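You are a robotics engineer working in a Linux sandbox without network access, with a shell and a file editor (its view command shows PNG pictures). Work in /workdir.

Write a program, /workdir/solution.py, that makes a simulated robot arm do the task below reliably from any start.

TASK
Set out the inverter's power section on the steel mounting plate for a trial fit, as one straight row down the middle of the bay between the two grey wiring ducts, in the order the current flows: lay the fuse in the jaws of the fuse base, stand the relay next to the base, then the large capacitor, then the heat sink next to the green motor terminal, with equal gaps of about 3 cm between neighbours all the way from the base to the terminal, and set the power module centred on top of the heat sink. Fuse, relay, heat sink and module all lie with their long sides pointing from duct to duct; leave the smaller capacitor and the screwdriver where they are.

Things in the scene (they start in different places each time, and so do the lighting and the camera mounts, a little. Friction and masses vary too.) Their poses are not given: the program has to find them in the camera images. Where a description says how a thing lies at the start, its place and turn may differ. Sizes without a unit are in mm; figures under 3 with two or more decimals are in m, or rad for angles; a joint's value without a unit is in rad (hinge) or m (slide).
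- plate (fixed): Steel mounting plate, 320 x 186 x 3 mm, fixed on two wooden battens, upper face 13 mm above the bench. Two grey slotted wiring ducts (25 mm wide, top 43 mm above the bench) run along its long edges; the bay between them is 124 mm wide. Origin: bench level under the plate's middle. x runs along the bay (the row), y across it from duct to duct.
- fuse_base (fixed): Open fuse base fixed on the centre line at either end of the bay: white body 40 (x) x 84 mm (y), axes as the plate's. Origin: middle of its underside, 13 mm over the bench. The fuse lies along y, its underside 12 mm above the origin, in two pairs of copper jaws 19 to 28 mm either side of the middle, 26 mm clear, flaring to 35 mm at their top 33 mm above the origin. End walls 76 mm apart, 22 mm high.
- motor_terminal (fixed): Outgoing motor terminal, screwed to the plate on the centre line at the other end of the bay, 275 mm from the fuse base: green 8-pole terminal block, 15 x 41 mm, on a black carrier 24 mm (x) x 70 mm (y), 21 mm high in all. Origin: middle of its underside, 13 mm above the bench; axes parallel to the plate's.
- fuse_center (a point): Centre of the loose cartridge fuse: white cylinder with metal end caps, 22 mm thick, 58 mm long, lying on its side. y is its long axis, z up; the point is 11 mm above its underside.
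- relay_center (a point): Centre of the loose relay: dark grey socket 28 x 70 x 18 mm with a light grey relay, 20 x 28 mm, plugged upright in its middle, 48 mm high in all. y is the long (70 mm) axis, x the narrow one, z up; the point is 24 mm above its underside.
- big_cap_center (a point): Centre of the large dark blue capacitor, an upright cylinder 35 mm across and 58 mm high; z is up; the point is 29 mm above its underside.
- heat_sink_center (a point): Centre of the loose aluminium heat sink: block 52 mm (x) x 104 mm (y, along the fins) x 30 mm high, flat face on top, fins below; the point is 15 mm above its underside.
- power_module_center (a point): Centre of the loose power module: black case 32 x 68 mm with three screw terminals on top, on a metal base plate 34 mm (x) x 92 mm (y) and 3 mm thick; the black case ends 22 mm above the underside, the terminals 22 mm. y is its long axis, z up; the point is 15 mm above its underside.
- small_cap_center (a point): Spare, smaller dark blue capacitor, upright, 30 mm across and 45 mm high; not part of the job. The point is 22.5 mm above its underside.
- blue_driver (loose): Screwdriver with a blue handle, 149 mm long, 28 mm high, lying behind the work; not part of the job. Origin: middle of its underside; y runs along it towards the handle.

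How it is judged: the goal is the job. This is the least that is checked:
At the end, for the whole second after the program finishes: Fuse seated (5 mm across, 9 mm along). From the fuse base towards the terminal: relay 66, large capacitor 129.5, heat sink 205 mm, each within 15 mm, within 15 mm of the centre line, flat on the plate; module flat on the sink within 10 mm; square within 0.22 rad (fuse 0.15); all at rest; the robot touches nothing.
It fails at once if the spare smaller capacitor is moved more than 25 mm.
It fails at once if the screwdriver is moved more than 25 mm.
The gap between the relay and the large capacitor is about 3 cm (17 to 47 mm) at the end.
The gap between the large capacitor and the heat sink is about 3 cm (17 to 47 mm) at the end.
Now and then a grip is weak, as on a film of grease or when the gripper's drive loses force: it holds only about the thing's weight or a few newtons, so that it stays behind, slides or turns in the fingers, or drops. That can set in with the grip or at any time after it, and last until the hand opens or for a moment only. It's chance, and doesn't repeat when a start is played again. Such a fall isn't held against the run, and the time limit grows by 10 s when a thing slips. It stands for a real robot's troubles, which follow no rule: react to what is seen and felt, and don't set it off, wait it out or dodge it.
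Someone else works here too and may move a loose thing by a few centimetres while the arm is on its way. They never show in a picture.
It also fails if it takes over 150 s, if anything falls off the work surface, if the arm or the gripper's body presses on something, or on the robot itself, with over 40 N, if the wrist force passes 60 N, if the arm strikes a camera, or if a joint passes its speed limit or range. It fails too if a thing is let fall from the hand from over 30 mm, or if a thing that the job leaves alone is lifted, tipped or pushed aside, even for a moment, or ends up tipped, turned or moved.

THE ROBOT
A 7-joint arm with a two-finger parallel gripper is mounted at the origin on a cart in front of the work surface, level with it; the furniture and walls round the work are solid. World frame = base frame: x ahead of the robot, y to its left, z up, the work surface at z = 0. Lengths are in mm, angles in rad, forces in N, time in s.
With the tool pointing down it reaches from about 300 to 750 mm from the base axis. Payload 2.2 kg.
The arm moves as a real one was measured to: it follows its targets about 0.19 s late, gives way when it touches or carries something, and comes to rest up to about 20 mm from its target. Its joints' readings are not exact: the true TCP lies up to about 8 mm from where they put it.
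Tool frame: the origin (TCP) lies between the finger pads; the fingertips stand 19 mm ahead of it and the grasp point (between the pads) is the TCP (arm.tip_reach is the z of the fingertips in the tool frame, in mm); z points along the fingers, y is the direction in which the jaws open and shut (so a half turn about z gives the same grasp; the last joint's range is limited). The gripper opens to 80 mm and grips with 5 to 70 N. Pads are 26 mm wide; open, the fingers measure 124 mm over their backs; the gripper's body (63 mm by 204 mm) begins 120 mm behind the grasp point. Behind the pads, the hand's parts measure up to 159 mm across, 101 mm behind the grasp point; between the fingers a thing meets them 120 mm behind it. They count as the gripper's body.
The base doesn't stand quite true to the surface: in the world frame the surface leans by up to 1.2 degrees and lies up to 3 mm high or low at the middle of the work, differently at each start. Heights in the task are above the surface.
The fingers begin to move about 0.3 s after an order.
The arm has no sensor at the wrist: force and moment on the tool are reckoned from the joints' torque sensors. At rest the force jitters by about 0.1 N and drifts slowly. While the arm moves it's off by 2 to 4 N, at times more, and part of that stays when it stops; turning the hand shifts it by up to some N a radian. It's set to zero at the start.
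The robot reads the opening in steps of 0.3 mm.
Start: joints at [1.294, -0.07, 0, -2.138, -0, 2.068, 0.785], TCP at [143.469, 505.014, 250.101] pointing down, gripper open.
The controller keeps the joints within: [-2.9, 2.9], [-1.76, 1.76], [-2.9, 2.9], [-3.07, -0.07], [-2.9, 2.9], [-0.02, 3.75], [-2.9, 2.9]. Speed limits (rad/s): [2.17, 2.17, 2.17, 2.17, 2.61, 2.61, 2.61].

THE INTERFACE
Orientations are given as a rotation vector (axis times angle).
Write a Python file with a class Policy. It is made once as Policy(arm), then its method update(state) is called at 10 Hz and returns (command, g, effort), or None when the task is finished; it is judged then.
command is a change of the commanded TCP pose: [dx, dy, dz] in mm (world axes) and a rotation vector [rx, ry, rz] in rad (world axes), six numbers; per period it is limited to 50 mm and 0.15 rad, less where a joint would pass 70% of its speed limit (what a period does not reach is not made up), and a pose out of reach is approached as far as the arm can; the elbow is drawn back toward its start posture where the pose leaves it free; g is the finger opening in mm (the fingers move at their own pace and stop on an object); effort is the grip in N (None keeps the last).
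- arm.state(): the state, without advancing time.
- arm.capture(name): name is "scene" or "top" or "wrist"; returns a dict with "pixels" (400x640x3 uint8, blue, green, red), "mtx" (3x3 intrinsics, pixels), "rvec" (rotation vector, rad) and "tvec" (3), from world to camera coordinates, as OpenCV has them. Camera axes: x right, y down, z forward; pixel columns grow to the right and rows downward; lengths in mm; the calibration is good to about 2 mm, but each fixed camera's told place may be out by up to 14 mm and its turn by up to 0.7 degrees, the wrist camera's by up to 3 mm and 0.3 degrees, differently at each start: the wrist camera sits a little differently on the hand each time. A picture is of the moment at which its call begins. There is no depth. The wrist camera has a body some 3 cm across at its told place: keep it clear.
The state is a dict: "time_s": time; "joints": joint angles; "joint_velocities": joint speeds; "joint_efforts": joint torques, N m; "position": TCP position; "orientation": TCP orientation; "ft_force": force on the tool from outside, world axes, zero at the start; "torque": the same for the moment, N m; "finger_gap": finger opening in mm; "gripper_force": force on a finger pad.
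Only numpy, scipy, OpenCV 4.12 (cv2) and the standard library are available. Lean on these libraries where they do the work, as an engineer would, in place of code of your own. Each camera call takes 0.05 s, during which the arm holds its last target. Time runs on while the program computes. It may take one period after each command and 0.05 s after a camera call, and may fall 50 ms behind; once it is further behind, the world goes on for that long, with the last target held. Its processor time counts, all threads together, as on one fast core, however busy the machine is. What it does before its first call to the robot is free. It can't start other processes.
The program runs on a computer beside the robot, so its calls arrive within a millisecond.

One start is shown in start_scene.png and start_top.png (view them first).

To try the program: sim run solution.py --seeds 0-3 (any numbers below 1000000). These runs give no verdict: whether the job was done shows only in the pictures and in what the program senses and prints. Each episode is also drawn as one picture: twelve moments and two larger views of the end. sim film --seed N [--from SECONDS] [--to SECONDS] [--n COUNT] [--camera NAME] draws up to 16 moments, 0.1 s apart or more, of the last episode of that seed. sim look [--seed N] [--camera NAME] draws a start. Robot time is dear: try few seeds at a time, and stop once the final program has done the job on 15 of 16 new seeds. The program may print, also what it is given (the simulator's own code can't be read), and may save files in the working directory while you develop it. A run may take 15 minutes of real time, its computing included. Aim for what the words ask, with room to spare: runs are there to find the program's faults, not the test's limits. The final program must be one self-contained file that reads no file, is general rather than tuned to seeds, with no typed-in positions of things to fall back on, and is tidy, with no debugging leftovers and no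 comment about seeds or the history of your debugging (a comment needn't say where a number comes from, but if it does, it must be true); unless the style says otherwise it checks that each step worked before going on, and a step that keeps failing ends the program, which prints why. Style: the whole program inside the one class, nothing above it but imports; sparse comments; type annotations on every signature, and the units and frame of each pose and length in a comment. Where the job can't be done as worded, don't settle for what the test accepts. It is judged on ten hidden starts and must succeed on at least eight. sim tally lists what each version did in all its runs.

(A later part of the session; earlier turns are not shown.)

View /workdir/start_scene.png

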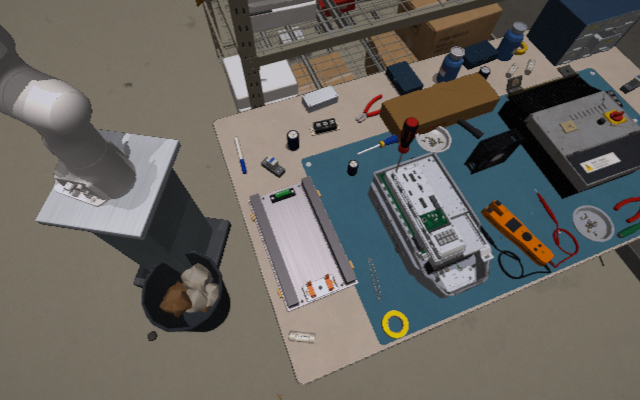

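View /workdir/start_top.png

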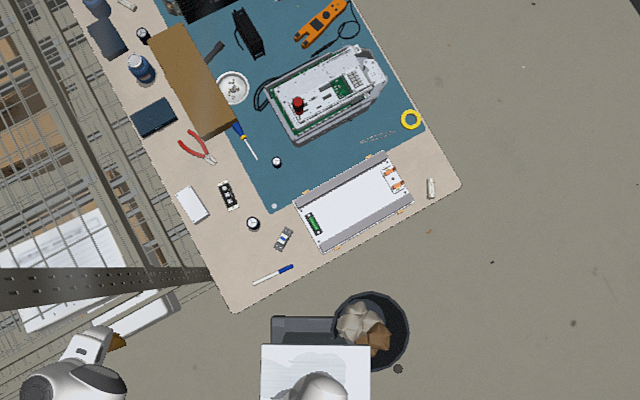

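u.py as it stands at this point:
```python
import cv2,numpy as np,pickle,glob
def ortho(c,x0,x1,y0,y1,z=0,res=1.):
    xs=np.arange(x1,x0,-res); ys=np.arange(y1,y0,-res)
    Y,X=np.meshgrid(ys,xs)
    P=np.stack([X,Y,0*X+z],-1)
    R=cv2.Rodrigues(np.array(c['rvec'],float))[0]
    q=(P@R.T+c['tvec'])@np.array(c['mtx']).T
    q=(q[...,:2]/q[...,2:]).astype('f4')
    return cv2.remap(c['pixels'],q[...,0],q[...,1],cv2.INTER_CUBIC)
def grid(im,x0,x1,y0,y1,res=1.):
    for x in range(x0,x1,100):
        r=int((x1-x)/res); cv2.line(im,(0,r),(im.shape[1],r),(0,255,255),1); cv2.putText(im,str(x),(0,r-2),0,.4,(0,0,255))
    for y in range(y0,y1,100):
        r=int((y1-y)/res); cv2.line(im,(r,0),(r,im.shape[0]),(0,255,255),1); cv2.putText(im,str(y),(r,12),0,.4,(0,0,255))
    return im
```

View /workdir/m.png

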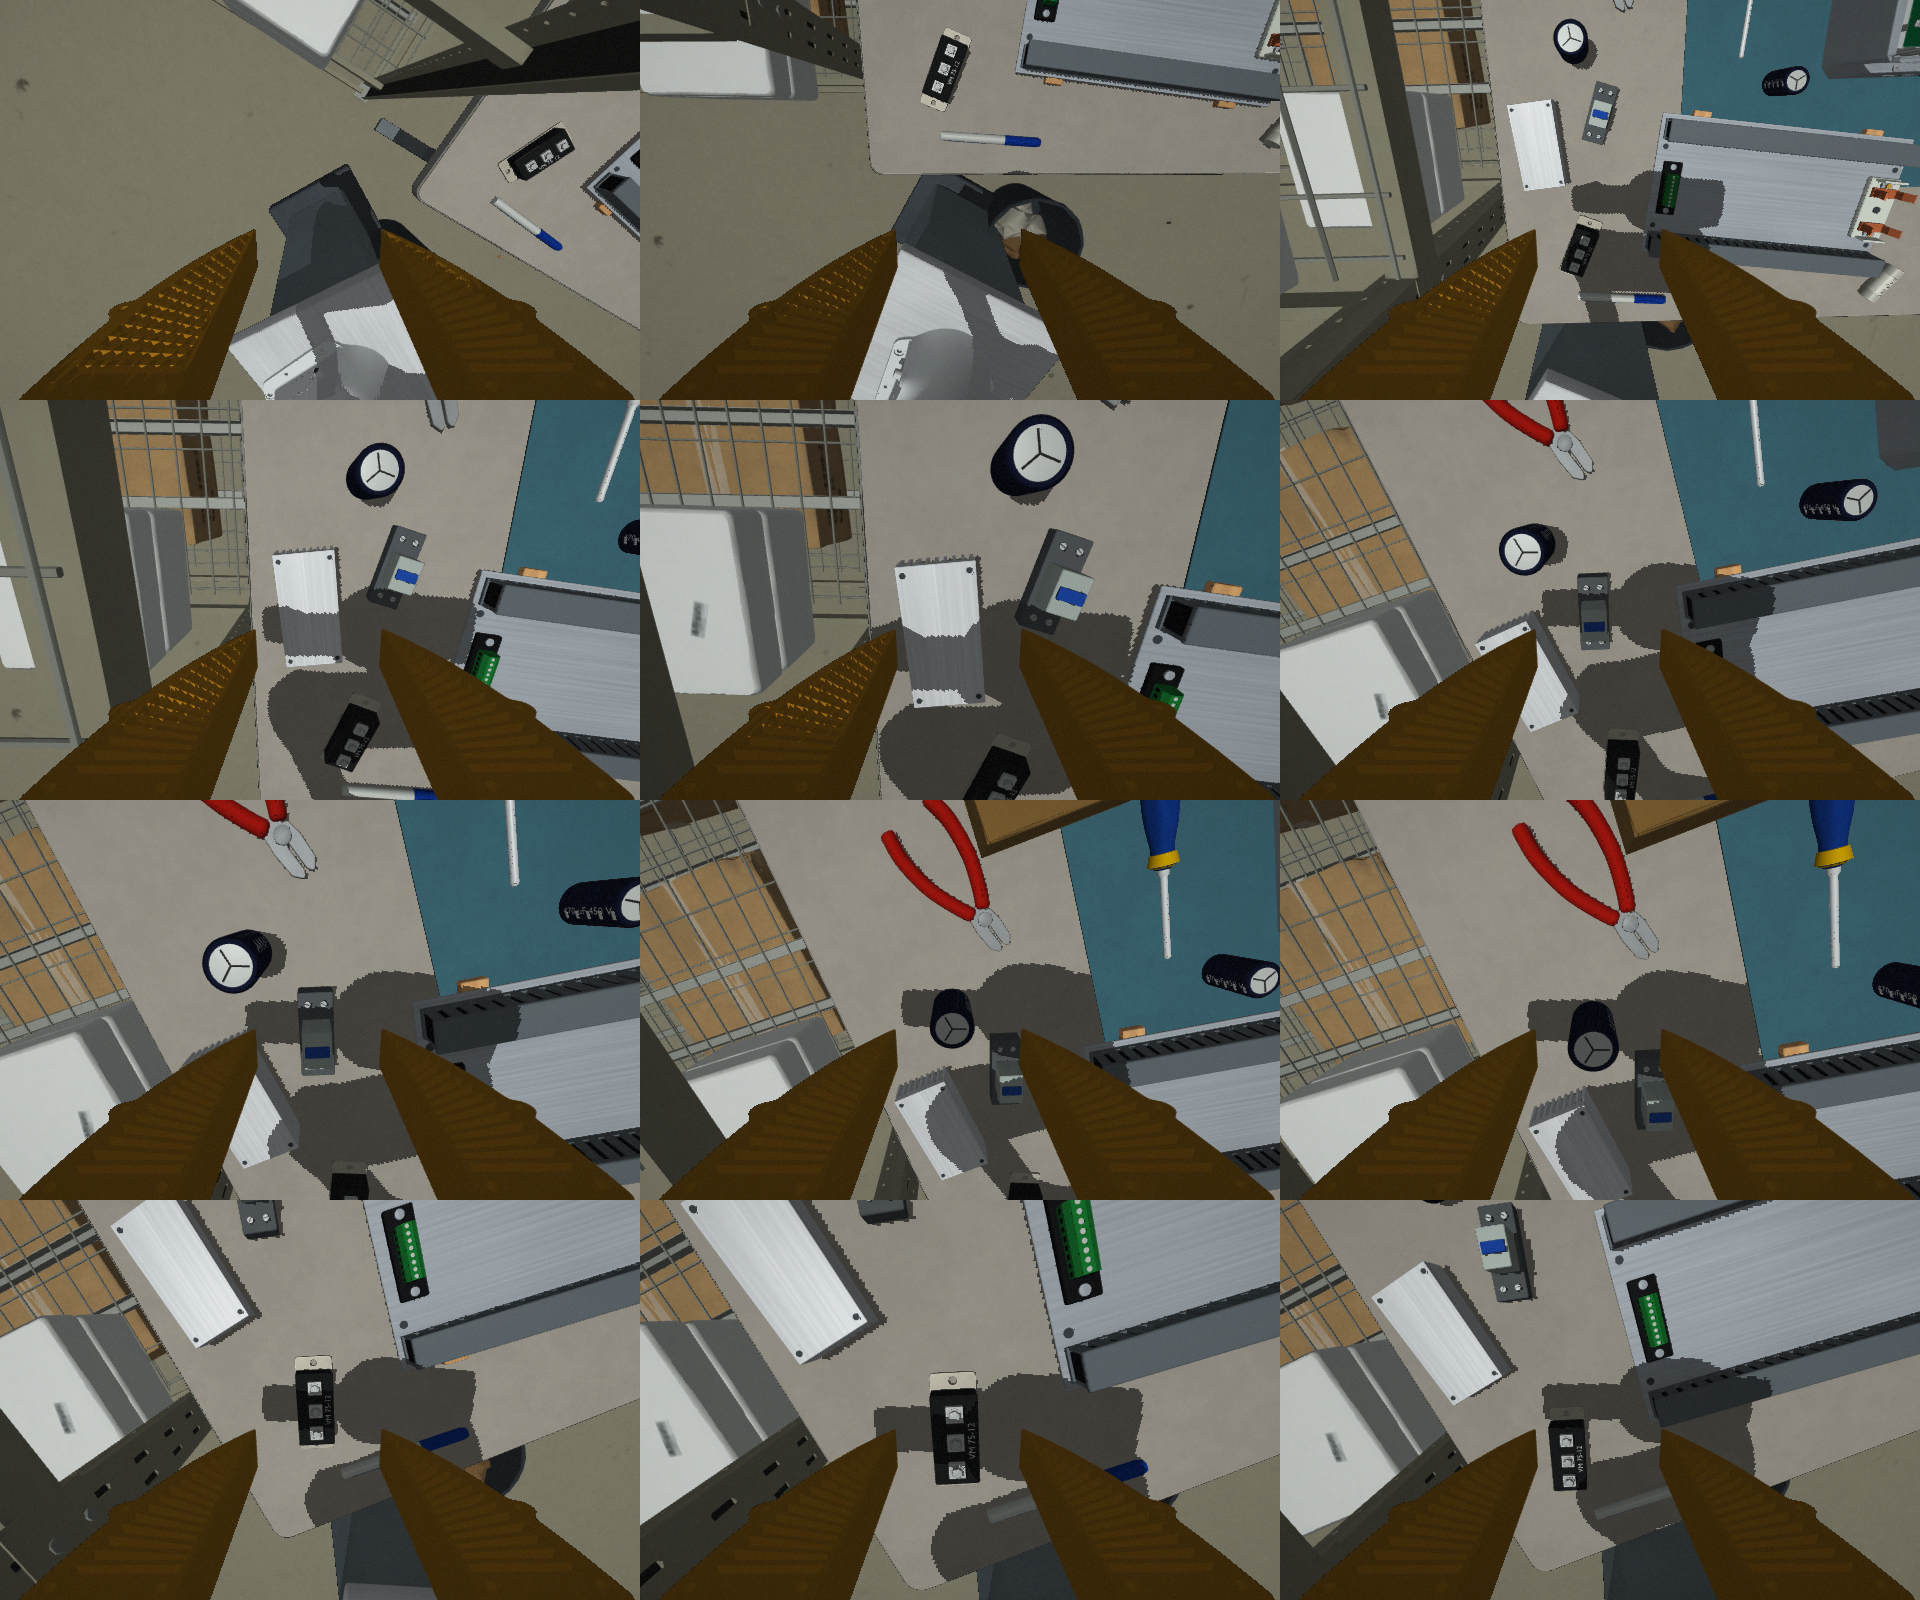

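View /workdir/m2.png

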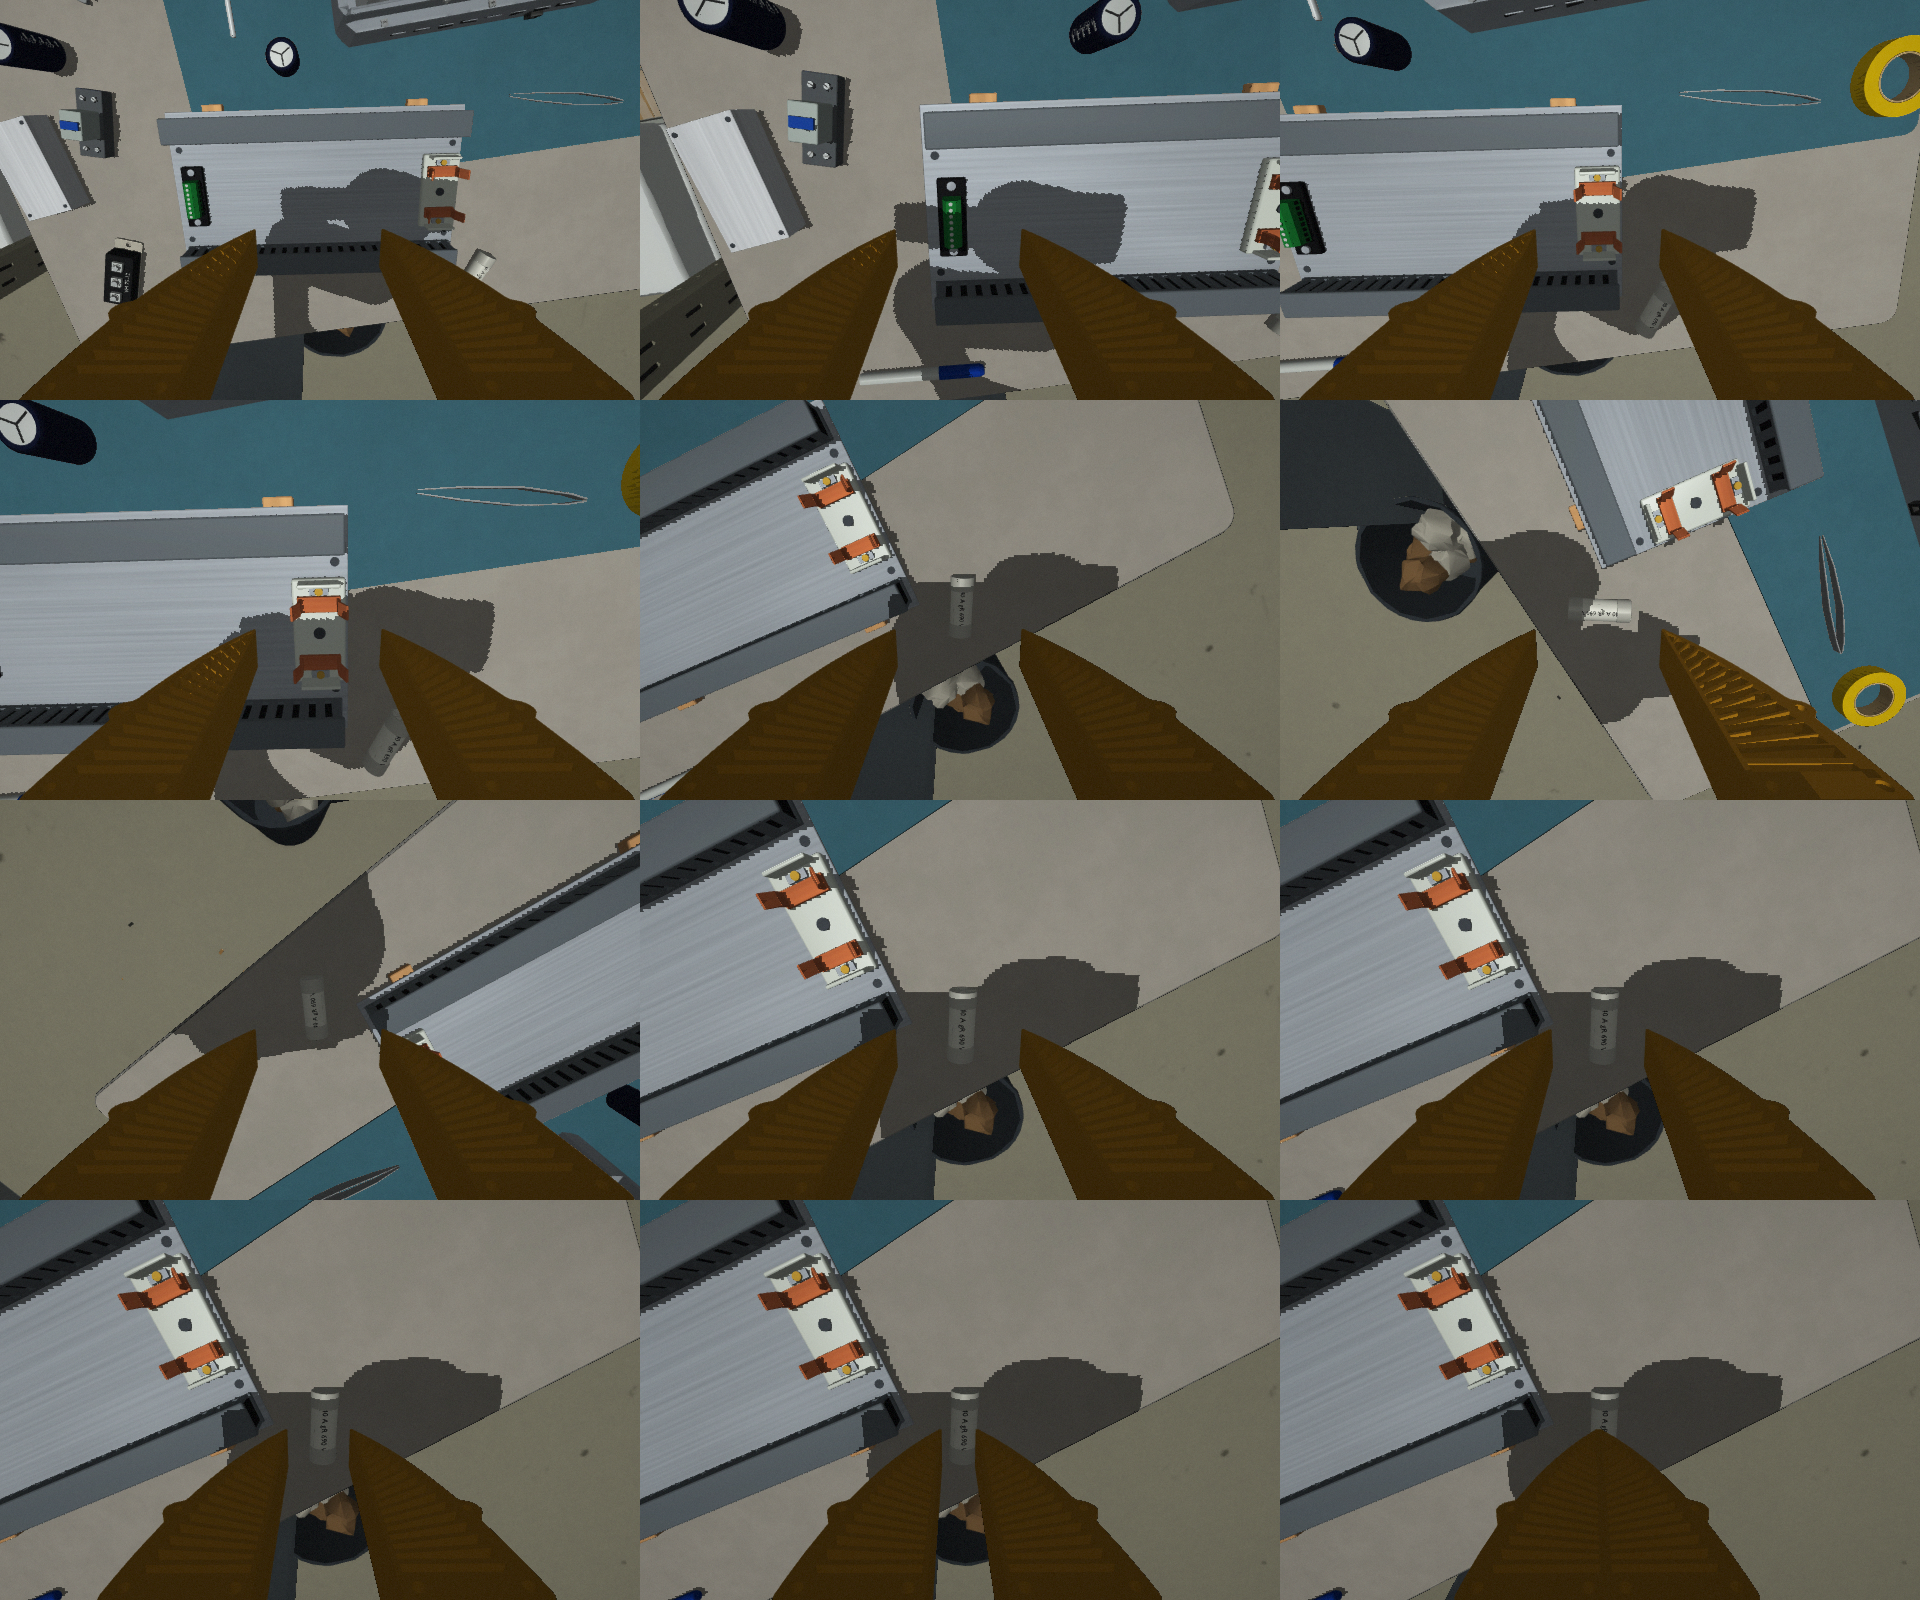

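```bash
cd /workdir; cat > kin.py <<'E'
import numpy as np
from scipy.spatial.transform import Rotation as Ro
DH=[(0,333,0),(0,0,-1),(0,316,1),(82.5,0,1),(-82.5,384,-1),(0,0,1),(88,0,1)]
def fk(q,L=0):
    T=np.eye(4); F=[]
    for (a,d,s),t in zip(DH,q):
        c=1-abs(s); ct,st=np.cos(t),np.sin(t)
        T=T@np.array([[ct,-st,0,a],[st*c,ct*c,-s,-s*d],[st*s,ct*s,c,c*d],[0,0,0,1]]); F.append(T)
    p=T[:3,3]+L*T[:3,2]; R=T[:3,:3]@Ro.from_euler('z',-np.pi/4).as_matrix()
    J=np.array([np.r_[np.cross(f[:3,2],p-f[:3,3]),f[:3,2]] for f in F]).T
    return p,R,J
E
cat > a1.py <<'E'
from u import *
from kin import *
np.set_printoptions(precision=1,suppress=True,linewidth=200)
log,ims=pickle.load(open('d/survey0.pkl','rb'))
for st,c in ims[::4]:
    p,R,J=fk(st['joints']); Rt=Ro.from_rotvec(st['orientation']).as_matrix()
    w=c['wrist']; Rc=cv2.Rodrigues(np.array(w['rvec']))[0]
    print((R.T@(st['position']-p)).round(3).tolist(),Ro.from_matrix(R.T@Rt).as_rotvec()*1000,Rt.T@(-Rc.T@w['tvec']-st['position']),Ro.from_matrix(Rc@Rt).as_rotvec()*1000)
L=(R.T@(st['position']-p))[2]
E=[];V=[]
for st,p,e,b,g in log:
    _,_,J=fk(st['joints'],L)
    k=[0,1,3,4,5,6]
    E.append(np.linalg.solve(J[:,k],e+b)*1000); V.append(st['joint_velocities'])
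for i in range(len(log)-1):
    if np.abs(log[i+1][3]-log[i][3]).max()>0 and np.abs(log[i][3]-log[i-1][3]).max()==0:
        print('%.1f'%log[i][0]['time_s'],E[i],(log[i][0]['joints']-log[i-8][0]['joints'])*1000,log[i][0]['joints'][[2,4]]*1000)
for i in range(48,125): print(i,E[i],(log[i+1][0]['joints']-log[i][0]['joints'])*1000,log[i][0]['joint_efforts'])
def crop(i,x,y,r=60): return cv2.resize(np.clip((ims[i][1]['wrist']['pixels'][max(0,y-r):max(0,y-r)+2*r,x-r:x+r]/255.)**.7*290,0,255).astype('u1'),(480,480),interpolation=cv2.INTER_CUBIC)
C=[crop(5,420,180),crop(5,395,60),crop(11,315,228),crop(16,320,232),crop(20,180,120,75),crop(20,320,228),crop(14,315,215),crop(5,300,230,85),crop(7,315,230),crop(18,320,210),crop(23,320,250),crop(18,420,100,70)]
cv2.imwrite('m.png',np.vstack([np.hstack(C[i:i+4]) for i in (0,4,8)]))
E
python3 a1.py
```

View /workdir/m.png

```text
[0.0, -0.0, 293.3] [ 0.  -0.   0.4] [  80.8   -3.2 -166.4] [  218.9   218.2 -1559.3]
[0.0, -0.0, 293.3] [ 0.  -0.   0.4] [  80.8   -3.2 -166.4] [  218.9   218.2 -1559.3]
[-0.0, -0.0, 293.3] [ 0.  -0.   0.4] [  80.8   -3.2 -166.4] [  218.9   218.2 -1559.3]
[-0.0, -0.0, 293.3] [ 0.  -0.   0.4] [  80.8   -3.2 -166.4] [  218.9   218.2 -1559.3]
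[0.0, -0.0, 293.3] [0.  0.  0.4] [  80.8   -3.2 -166.4] [  218.9   218.2 -1559.3]
[0.0, -0.0, 293.3] [0.  0.  0.4] [  80.8   -3.2 -166.4] [  218.9   218.2 -1559.3]
[0.0, -0.0, 293.3] [0.  0.  0.4] [  80.8   -3.2 -166.4] [  218.9   218.2 -1559.3]
4.3 [ -4.8   2.3  16.2  21.6 -25.4 -27.1] [-49.9 232.1  52.3 226.7  43.7  -0.  -23. ] [-185.5  -14.9]
6.8 [-0.1 -2.1  4.  15.7  2.9 11.3] [ 15.2 154.7  34.6  31.9   4.3 115.7   8.7] [-36.3  25.3]
9.1 [  1.2 -11.1 -10.5  -9.1  15.1  21.5] [ -0.   86.    2.2 -18.5   0.   97.9   0.9] [-29.   21.5]
11.3 [ -0.4   6.   19.1  18.9 -28.9   9.4] [ -48.7    3.2  -41.9  149.8   -0.  -142.6  152.3] [-82.4  14.9]
13.6 [-3.  -2.9 -0.7 25.2 15.5 -0.2] [-11.   53.8  12.    0.1  -0.   32.3  -0. ] [-36.1  29.1]
15.8 [ -0.7   6.6  24.9  -7.  -32.9  20.5] [  21.1  106.4   13.   254.1   -7.  -136.4   37. ] [-6.6 19.1]
18.1 [ 1.2 -0.8  1.1 -8.2 15.9 21.1] [ 0.  33.9  0.   0.  -0.5  9.7  0.8] [-6.6  3.7]
21.0 [  0.1 -21.6 -28.5  -4.5  32.9  17.3] [   0.3 -216.7    0.  -245.    -3.5   33.8   25.4] [-6.6 -5.9]
23.2 [-6.2 -7.1 -7.7 10.2 22.9 -0.7] [  0.  125.1  -0.  -26.2  -0.  140.7   0. ] [-6.6 -5.9]
25.5 [ -5.4 -12.9   0.4  22.9 -24.9 -34.1] [ -41.8  -28.4  -26.8  121.6    0.  -144.7  -60.3] [-43.   -5.9]
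28.4 [ -8.9   6.   19.7  29.9 -29.9 -34.6] [ -75.7   95.6    1.1  158.2   11.2  -71.1 -148.3] [-148.5   17.4]
30.9 [ -6.  -14.7 -24.   12.4  31.1   5.2] [ 64.7  31.7  33.4 -67.8   0.   95.8  93.7] [22.6 23.8]
34.0 [ -6.9   7.2  23.2  31.3 -34.6 -34.1] [-72.4  82.5   2.6 125.3  11.5 -45.5 -76.4] [-108.7   27.8]
36.2 [ -5.8  -6.   -4.8  31.1  14.4 -37.4] [-13.2  61.3  14.5   0.   -0.   41.2  -0.3] [-37.8  31.1]
38.5 [ -3.2 -22.8 -24.1  25.    4.7  -1. ] [ -68.8 -154.4  -44.  -145.2    0.    -0.    99.4] [-107.9   31.1]
42.2 [-11.1   0.6   8.3  23.3 -26.9 -45.6] [  -4.9    0.1    5.4    0.    -2.9   -0.  -162.2] [ 72.  -19.6]
45.6 [-10.3  13.8  30.7  26.  -39.4 -46.4] [  -3.3   -0.     3.    -0.    -0.4   -0.  -182.5] [119.3 -49.5]
51.1 [-15.2  11.1  14.8  65.7  -5.7 -42.8] [-8.7  2.5  9.9 -0.   0.   2.6 99.3] [-169.6   65.3]
48 [ -5.2   7.   24.8  23.8 -40.  -29.6] [-5.  -0.   4.8  1.6  1.1 -3.2 -1.5] [ -0.2 -33.    1.2  24.6   1.8   1.5  -0.5]
49 [ -4.9   7.6  23.8  22.6 -37.7 -27.9] [-4.6  0.   4.8  0.8  0.4 -1.8 -0.5] [ -0.1 -33.    1.3  24.8   1.8   1.5  -0.6]
50 [ -4.9   8.2  23.2  21.7 -36.  -26.8] [-4.4 -0.   4.6  0.1  0.  -0.7 -0. ] [ -0.1 -32.9   1.5  24.7   1.9   1.6  -0.5]
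51 [ -5.    8.7  23.1  21.2 -34.9 -26.2] [-5.8  0.   6.2 -0.  -0.  -0.3 -0. ] [ -0.1 -32.9   1.3  24.7   1.8   1.5  -0.5]
52 [ -0.6  17.7  20.6  22.3 -23.1 -24.1] [-2.6  1.2  3.9  0.   0.3 -0.   0. ] [  0.  -32.5   1.6  24.5   1.9   1.6  -0.5]
53 [ 10.5  40.3  14.1  25.2   7.  -19. ] [-1.3  7.2  6.7  0.   2.1  0.  -0. ] [  0.4 -31.1   1.9  23.5   1.8   1.9  -0.4]
54 [ 22.6  67.6   6.2  27.5  49.3 -11.8] [-0.  19.1 11.6 -0.   3.8  9.5 -0. ] [  1.7 -30.3   3.   23.    2.2   3.   -0.3]
55 [31.  90.7  1.4 28.3 87.  -4. ] [-0.  34.  16.6  0.   4.5 32.7  0. ] [  1.1 -30.    2.   21.6   1.8   3.1  -0.2]
56 [ 34.3 103.3   3.8  27.4  98.7   3.7] [ 0.4 45.5 18.3  0.   4.1 44.8  0. ] [  2.2 -31.2   2.4  21.3   2.    2.9   0. ]
57 [ 32.9 102.8  13.6  24.8  89.7  10.8] [ 3.5 49.5 14.7  0.   3.1 46.8  0.1] [  1.3 -34.4   1.1  22.    1.6   2.7   0.2]
58 [26.7 88.1 25.9 21.6 65.9 15.9] [ 5.5 45.6 10.2  2.2  1.2 38.9  3. ] [  0.4 -38.4   0.2  23.8   1.5   2.8   0.4]
59 [15.5 57.  31.8 18.8 34.  15.3] [ 4.6 35.2  6.4  7.2  0.  22.8  3.9] [  1.4 -40.3   1.6  23.6   1.8   2.7   0.4]
60 [ 4.6 22.3 26.3 16.8 10.2 12.2] [ 1.6 19.5  3.   8.8  0.   7.2  1.6] [  0.3 -42.4   0.5  24.    1.6   2.9   0.3]
61 [ 0.2  2.6 17.6 15.8  2.9 11.1] [ 0.   4.9  0.3  6.  -0.   0.1  0. ] [  0.9 -41.8   1.3  23.1   1.5   2.8   0.3]
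62 [-0.1 -2.2 11.6 15.7  2.8 11.1] [0.  0.  0.  4.4 0.  0.  0. ] [  0.8 -40.2   1.3  22.4   1.6   2.6   0.3]
63 [-0.1 -2.1  7.2 15.7  2.8 11.2] [-0.  -0.  -0.   2.6 -0.  -0.  -0. ] [  0.6 -39.9   1.3  22.    1.6   2.5   0.4]
64 [-0.1 -2.1  4.6 15.7  2.9 11.3] [-0.   0.   0.   0.6  0.   0.   0. ] [  0.2 -39.9   1.   21.9   1.5   2.3   0.3]
65 [-0.1 -2.1  4.  15.7  2.9 11.3] [ 0.  -0.   0.  -0.  -0.   0.   0.1] [  0.1 -40.2   0.9  22.3   1.4   2.4   0.4]
66 [ 1.  -2.9  0.6 13.  12.3 22.4] [-0.  -0.   0.  -0.  -0.   0.1  4. ] [ -0.  -40.2   0.9  22.2   1.3   2.5   0.5]
67 [ 2.  -3.8 -2.8 10.3 21.6 29.7] [0.  0.  0.1 0.  0.  3.2 7.6] [  0.1 -40.4   1.1  22.4   1.2   2.9   0.4]
68 [ 3.1 -4.5 -6.2  7.4 27.9 32.6] [-0.   0.   0.4  0.   0.   6.1  8.6] [  0.1 -40.1   1.   22.1   0.9   3.    0.4]
69 [ 3.9 -5.2 -9.6  4.2 30.4 32.8] [ 0.  -0.   0.7 -0.  -0.   6.4  8.2] [  0.2 -39.6   0.9  21.2   0.8   2.8   0.3]
70 [  4.2  -5.9 -12.9   0.8  31.1  31.4] [-0.   0.   0.8  0.   0.   5.5  6.8] [  1.  -39.9   1.8  21.2   0.8   2.9   0.4]
71 [  4.3  -6.5 -16.3  -2.7  31.1  29.4] [-0.  -0.   0.7 -0.  -0.   4.1  5. ] [  1.2 -39.7   1.9  21.1   0.8   2.8   0.4]
72 [  4.2  -7.2 -19.6  -6.3  31.2  27.5] [ 0.   0.   0.6 -0.1  0.   2.7  3.2] [  1.6 -39.5   2.1  20.6   0.6   2.8   0.3]
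73 [  4.1  -8.  -22.8  -9.7  31.5  26.1] [-0.  -0.   0.4 -1.1  0.   2.5  1.6] [  1.6 -39.4   2.1  20.3   0.5   2.7   0.3]
74 [  4.1  -8.7 -25.1 -13.1  31.4  25.5] [ 0.  -0.   0.3 -2.3 -0.2  2.6  0.5] [  1.6 -39.4   2.1  20.1   0.3   2.7   0.2]
75 [  4.   -9.4 -25.8 -16.3  30.6  25.5] [-0.   0.   0.3 -4.  -2.8  3.2  0.8] [  1.4 -39.4   2.   19.9   0.2   2.5   0.4]
76 [  3.8  -2.8 -24.9 -13.3  36.9  24.6] [-0.   0.3  0.2 -3.5 -0.7  4.5  0.3] [  1.4 -39.1   2.2  19.8   0.3   2.5   0.3]
77 [  3.7  13.5 -29.  -11.6  56.6  23.6] [ 0.   4.   0.3 -6.6 -0.  13.   0.1] [  1.4 -37.6   2.2  18.8   0.1   2.3   0.2]
78 [  3.6  31.8 -31.5 -10.3  74.9  22.7] [-0.  11.8  0.4 -9.7 -0.  23.9  0.1] [  1.2 -36.4   2.1  18.4   0.1   2.4   0.3]
79 [  3.3  44.  -28.7  -9.2  81.8  21.9] [-0.  20.4  0.5 -9.9 -0.  30.8  0. ] [  1.2 -36.6   2.1  18.9   0.2   3.    0.3]
80 [  3.   44.  -21.3  -8.3  74.   21.5] [ 0.  25.2  0.5 -6.8  0.  30.3  0. ] [  1.3 -37.7   2.4  19.3   0.3   3.    0.4]
81 [  2.5  28.4 -13.6  -8.2  52.3  21.5] [ 0.  23.2  0.4 -1.8  0.  21.8  0.1] [  0.6 -39.9   1.7  19.6   0.1   2.9   0.4]
82 [  2.1   6.  -10.6  -8.5  30.1  21.8] [ 0.  13.9  0.3  0.   0.  11.3  0.1] [  0.5 -41.9   1.6  19.8   0.1   2.8   0.4]
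83 [  1.8  -7.7 -10.5  -8.6  18.8  21.9] [ 0.   3.4  0.2 -0.  -0.   2.4  0.1] [  0.8 -42.5   1.9  20.5   0.1   3.1   0.3]
84 [  1.6 -11.1 -10.5  -8.7  16.4  21.8] [-0.  -0.   0.2  0.   0.   0.9  0.2] [  0.7 -41.7   1.9  20.1   0.1   3.1   0.5]
85 [  1.5 -11.1 -10.5  -8.9  15.5  21.7] [-0.   0.   0.2 -0.  -0.   0.4  0.2] [  0.7 -41.7   1.9  20.    0.1   2.9   0.4]
86 [  1.3 -11.1 -10.5  -9.   15.1  21.6] [ 0.  -0.   0.2  0.   0.   0.1  0.2] [  0.7 -41.7   2.   20.1   0.2   3.1   0.3]
87 [  1.2 -11.1 -10.5  -9.1  15.1  21.5] [ 0.  -0.   0.1 -0.  -0.   0.   0.1] [  0.7 -41.8   2.1  20.2   0.1   3.2   0.4]
88 [  0.5 -12.7  -9.5 -10.4  12.3  20.6] [ 0.   0.   0.   0.  -0.4  0.   0. ] [  0.6 -41.9   2.   20.3   0.1   3.1   0.4]
89 [ -0.1 -14.3  -8.5 -11.4   9.4  19.7] [-0. -0. -0.  0. -1. -0. -0.] [  0.6 -42.2   1.9  20.4   0.1   3.1   0.4]
90 [ -0.7 -15.9  -7.5 -11.6   6.6  18.8] [-0.  -0.   0.   0.  -1.2 -0.   0. ] [  0.4 -42.4   2.   20.6  -0.    3.    0.3]
91 [ -1.3 -17.5  -6.5 -11.4   3.8  18. ] [ 0.  -0.2 -0.   0.4 -1.1  0.  -0. ] [  0.2 -42.8   1.8  20.9   0.    3.    0.4]
92 [ -1.9 -18.9  -5.9 -11.    1.   17.1] [-0.  -0.7 -0.   0.7 -0.9  0.  -0. ] [  0.2 -43.    1.8  21.    0.1   2.9   0.3]
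93 [ -2.5 -19.7  -5.7 -10.5  -1.9  16.2] [-0.2 -1.3  0.   0.6 -0.7 -0.  -0. ] [  0.2 -43.1   1.8  21.2   0.1   3.    0.4]
94 [ -2.8 -19.8  -5.4 -10.   -4.7  15.3] [-0.5 -1.5  0.   0.3 -0.5  0.   0. ] [  0.6 -43.2   2.2  21.4   0.2   2.8   0.4]
95 [ -2.9 -19.3  -5.1  -9.5  -7.5  14.4] [-0.6 -1.5  0.   0.  -0.4 -0.  -0. ] [  0.7 -42.7   2.4  21.    0.2   2.7   0.3]
96 [ -2.7 -18.5  -4.5  -8.9 -10.4  13.5] [-0.6 -1.  -0.  -0.  -0.3 -0.  -0. ] [  0.8 -42.4   2.6  21.    0.2   2.6   0.2]
97 [ -2.3 -17.8  -3.9  -8.4 -13.2  12.6] [-0.7 -0.6  0.   0.  -0.2 -0.   0. ] [  0.6 -42.6   2.4  21.3   0.1   2.7   0.3]
98 [-10.8 -17.9   8.9  -8.6 -26.8  29.8] [-2.2 -0.1  0.   2.3  0.   0.   4.7] [  0.4 -42.7   2.   21.3   0.2   2.4   0.3]
99 [-31.3 -19.5  38.9  -9.4 -60.7  68.2] [-7.4 -0.  -1.2 11.8 -0.  -4.9 24.4] [ -0.5 -43.2   0.8  21.9   0.5   1.9   0.5]
100 [ -51.5  -19.6   71.4   -9.7 -100.4   99.8] [ -9.7  -0.  -10.4  29.4   0.  -28.   40.3] [ -1.8 -44.   -1.4  22.4   0.5   1.4   0.4]
101 [ -59.8  -14.2   93.1   -4.3 -118.2  112.5] [-12.1   0.  -17.3  43.7   0.  -43.6  46.8] [ -2.  -44.7  -1.6  22.9   0.8   1.5   0.4]
102 [ -52.    -3.4   96.8    5.3 -111.6  104.1] [-14.1  -0.  -16.4  47.   -0.  -45.5  43.6] [  0.4 -43.4   0.6  22.    1.3   1.3   0.3]
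103 [-30.4   5.9  74.6  14.3 -82.2  73.5] [-13.2  -0.   -9.6  37.   -0.  -34.   30.1] [  2.2 -41.6   2.   20.6   1.5   1.    0.1]
104 [ -8.3   8.9  41.   19.3 -48.8  40.9] [ -8.3   0.   -1.6  18.6   0.  -16.   15.4] [  3.3 -40.8   2.8  20.6   1.6   1.2   0.3]
105 [  1.4   9.4  22.8  20.  -32.8  25.2] [-1.   0.   0.3  3.6 -0.  -3.3  8.5] [  2.7 -40.6   2.2  21.1   1.6   1.1   0.3]
106 [  2.    9.3  19.2  20.  -29.4  16.7] [-0.   1.   1.  -0.   0.  -0.3  4.5] [  1.8 -41.9   1.7  22.5   1.6   1.4   0.4]
107 [  1.1   8.3  19.1  19.6 -29.   12.5] [ 0.   1.4  0.9 -0.  -0.   0.   2.2] [  1.7 -42.7   2.   23.    1.7   1.6   0.4]
108 [  0.3   6.9  19.1  19.2 -28.9  10.5] [-0.   0.8  0.7  0.  -0.  -0.   1.3] [  1.5 -43.2   1.9  23.4   1.6   1.6   0.4]
109 [ -0.4   6.   19.1  18.9 -28.9   9.4] [0.  0.2 0.7 0.  0.  0.  0.9] [  1.3 -43.3   1.9  23.6   1.6   1.8   0.4]
110 [ -0.8  10.9  24.4  25.2 -35.6   7.5] [-0.   0.3  1.   0.   0.  -1.6  1.5] [  1.2 -43.    2.   23.6   1.5   1.7   0.4]
111 [ -1.5  15.6  29.8  31.3 -40.8   5. ] [-0.6  1.5  2.   0.9  0.2 -4.4  2.2] [  0.9 -43.    2.   23.8   1.6   1.8   0.3]
112 [ -2.9  19.1  34.2  36.6 -42.5   1.8] [-2.2  3.2  3.4  2.9  2.2 -5.4  1.3] [  0.5 -42.5   1.8  23.4   1.9   1.4   0.3]
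113 [ -4.3  20.4  36.5  38.8 -42.2  -0.4] [-3.4  4.4  3.8  4.3  3.4 -5.1  0.1] [  0.7 -42.6   2.   23.3   1.9   1.5   0.3]
114 [ -5.1  19.8  36.6  38.4 -40.8  -1.2] [-3.9  4.7  3.7  4.9  3.3 -4.3 -0. ] [  1.  -42.9   2.3  23.    1.9   1.3   0.3]
115 [ -5.2  17.7  35.1  36.9 -39.   -1.6] [-3.9  4.3  3.4  4.7  2.6 -3.2 -0. ] [  1.5 -43.2   2.9  23.    2.    1.1   0.3]
116 [ -4.9  14.8  32.6  34.9 -37.2  -1.8] [-3.6  3.3  3.   4.   1.7 -2.3  0. ] [  1.6 -43.6   3.   23.    1.9   1.1   0.2]
117 [ -4.4  11.8  29.6  33.  -35.5  -1.8] [-3.1  2.1  2.7  2.9  0.8 -1.5 -0. ] [  1.7 -43.7   3.   23.    2.1   1.2   0.2]
118 [ -3.9   9.2  26.6  31.3 -34.1  -1.7] [-2.5  0.9  2.5  1.8  0.1 -0.9  0. ] [  1.6 -43.8   3.1  23.2   1.9   1.2   0.3]
119 [ -3.6   7.3  24.1  30.  -32.9  -1.6] [-2.8  0.1  3.   1.1 -0.  -0.4  0. ] [  1.2 -43.9   2.8  23.2   1.8   1.2   0.2]
120 [ -3.5  11.2  20.9  28.8 -26.3  -0.8] [-1.2  0.5  1.5  0.   0.   0.   0. ] [  1.2 -43.7   2.6  23.    1.9   1.2   0.3]
121 [ -3.5  20.6  15.5  29.  -11.   -0.9] [-1.5  3.5  1.7 -0.  -0.   0.  -0. ] [  1.3 -42.5   2.8  22.3   1.8   1.3   0.2]
122 [-3.4 30.1  8.9 29.3  8.6 -1.3] [-1.7  8.5  2.  -0.   0.   0.  -0. ] [  1.2 -42.1   2.6  21.7   1.8   1.6   0.2]
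123 [-3.4 35.   3.  29.6 28.  -1.8] [-1.8 13.1  2.  -0.  -0.   1.6  0. ] [  0.7 -41.6   2.3  21.    1.7   2.2   0.2]
124 [-3.4 32.8 -0.6 29.7 41.  -2.2] [-1.7 15.8  1.9  0.  -0.  10.3 -0. ] [  1.2 -42.4   2.9  20.7   1.7   2.4   0.2]
```

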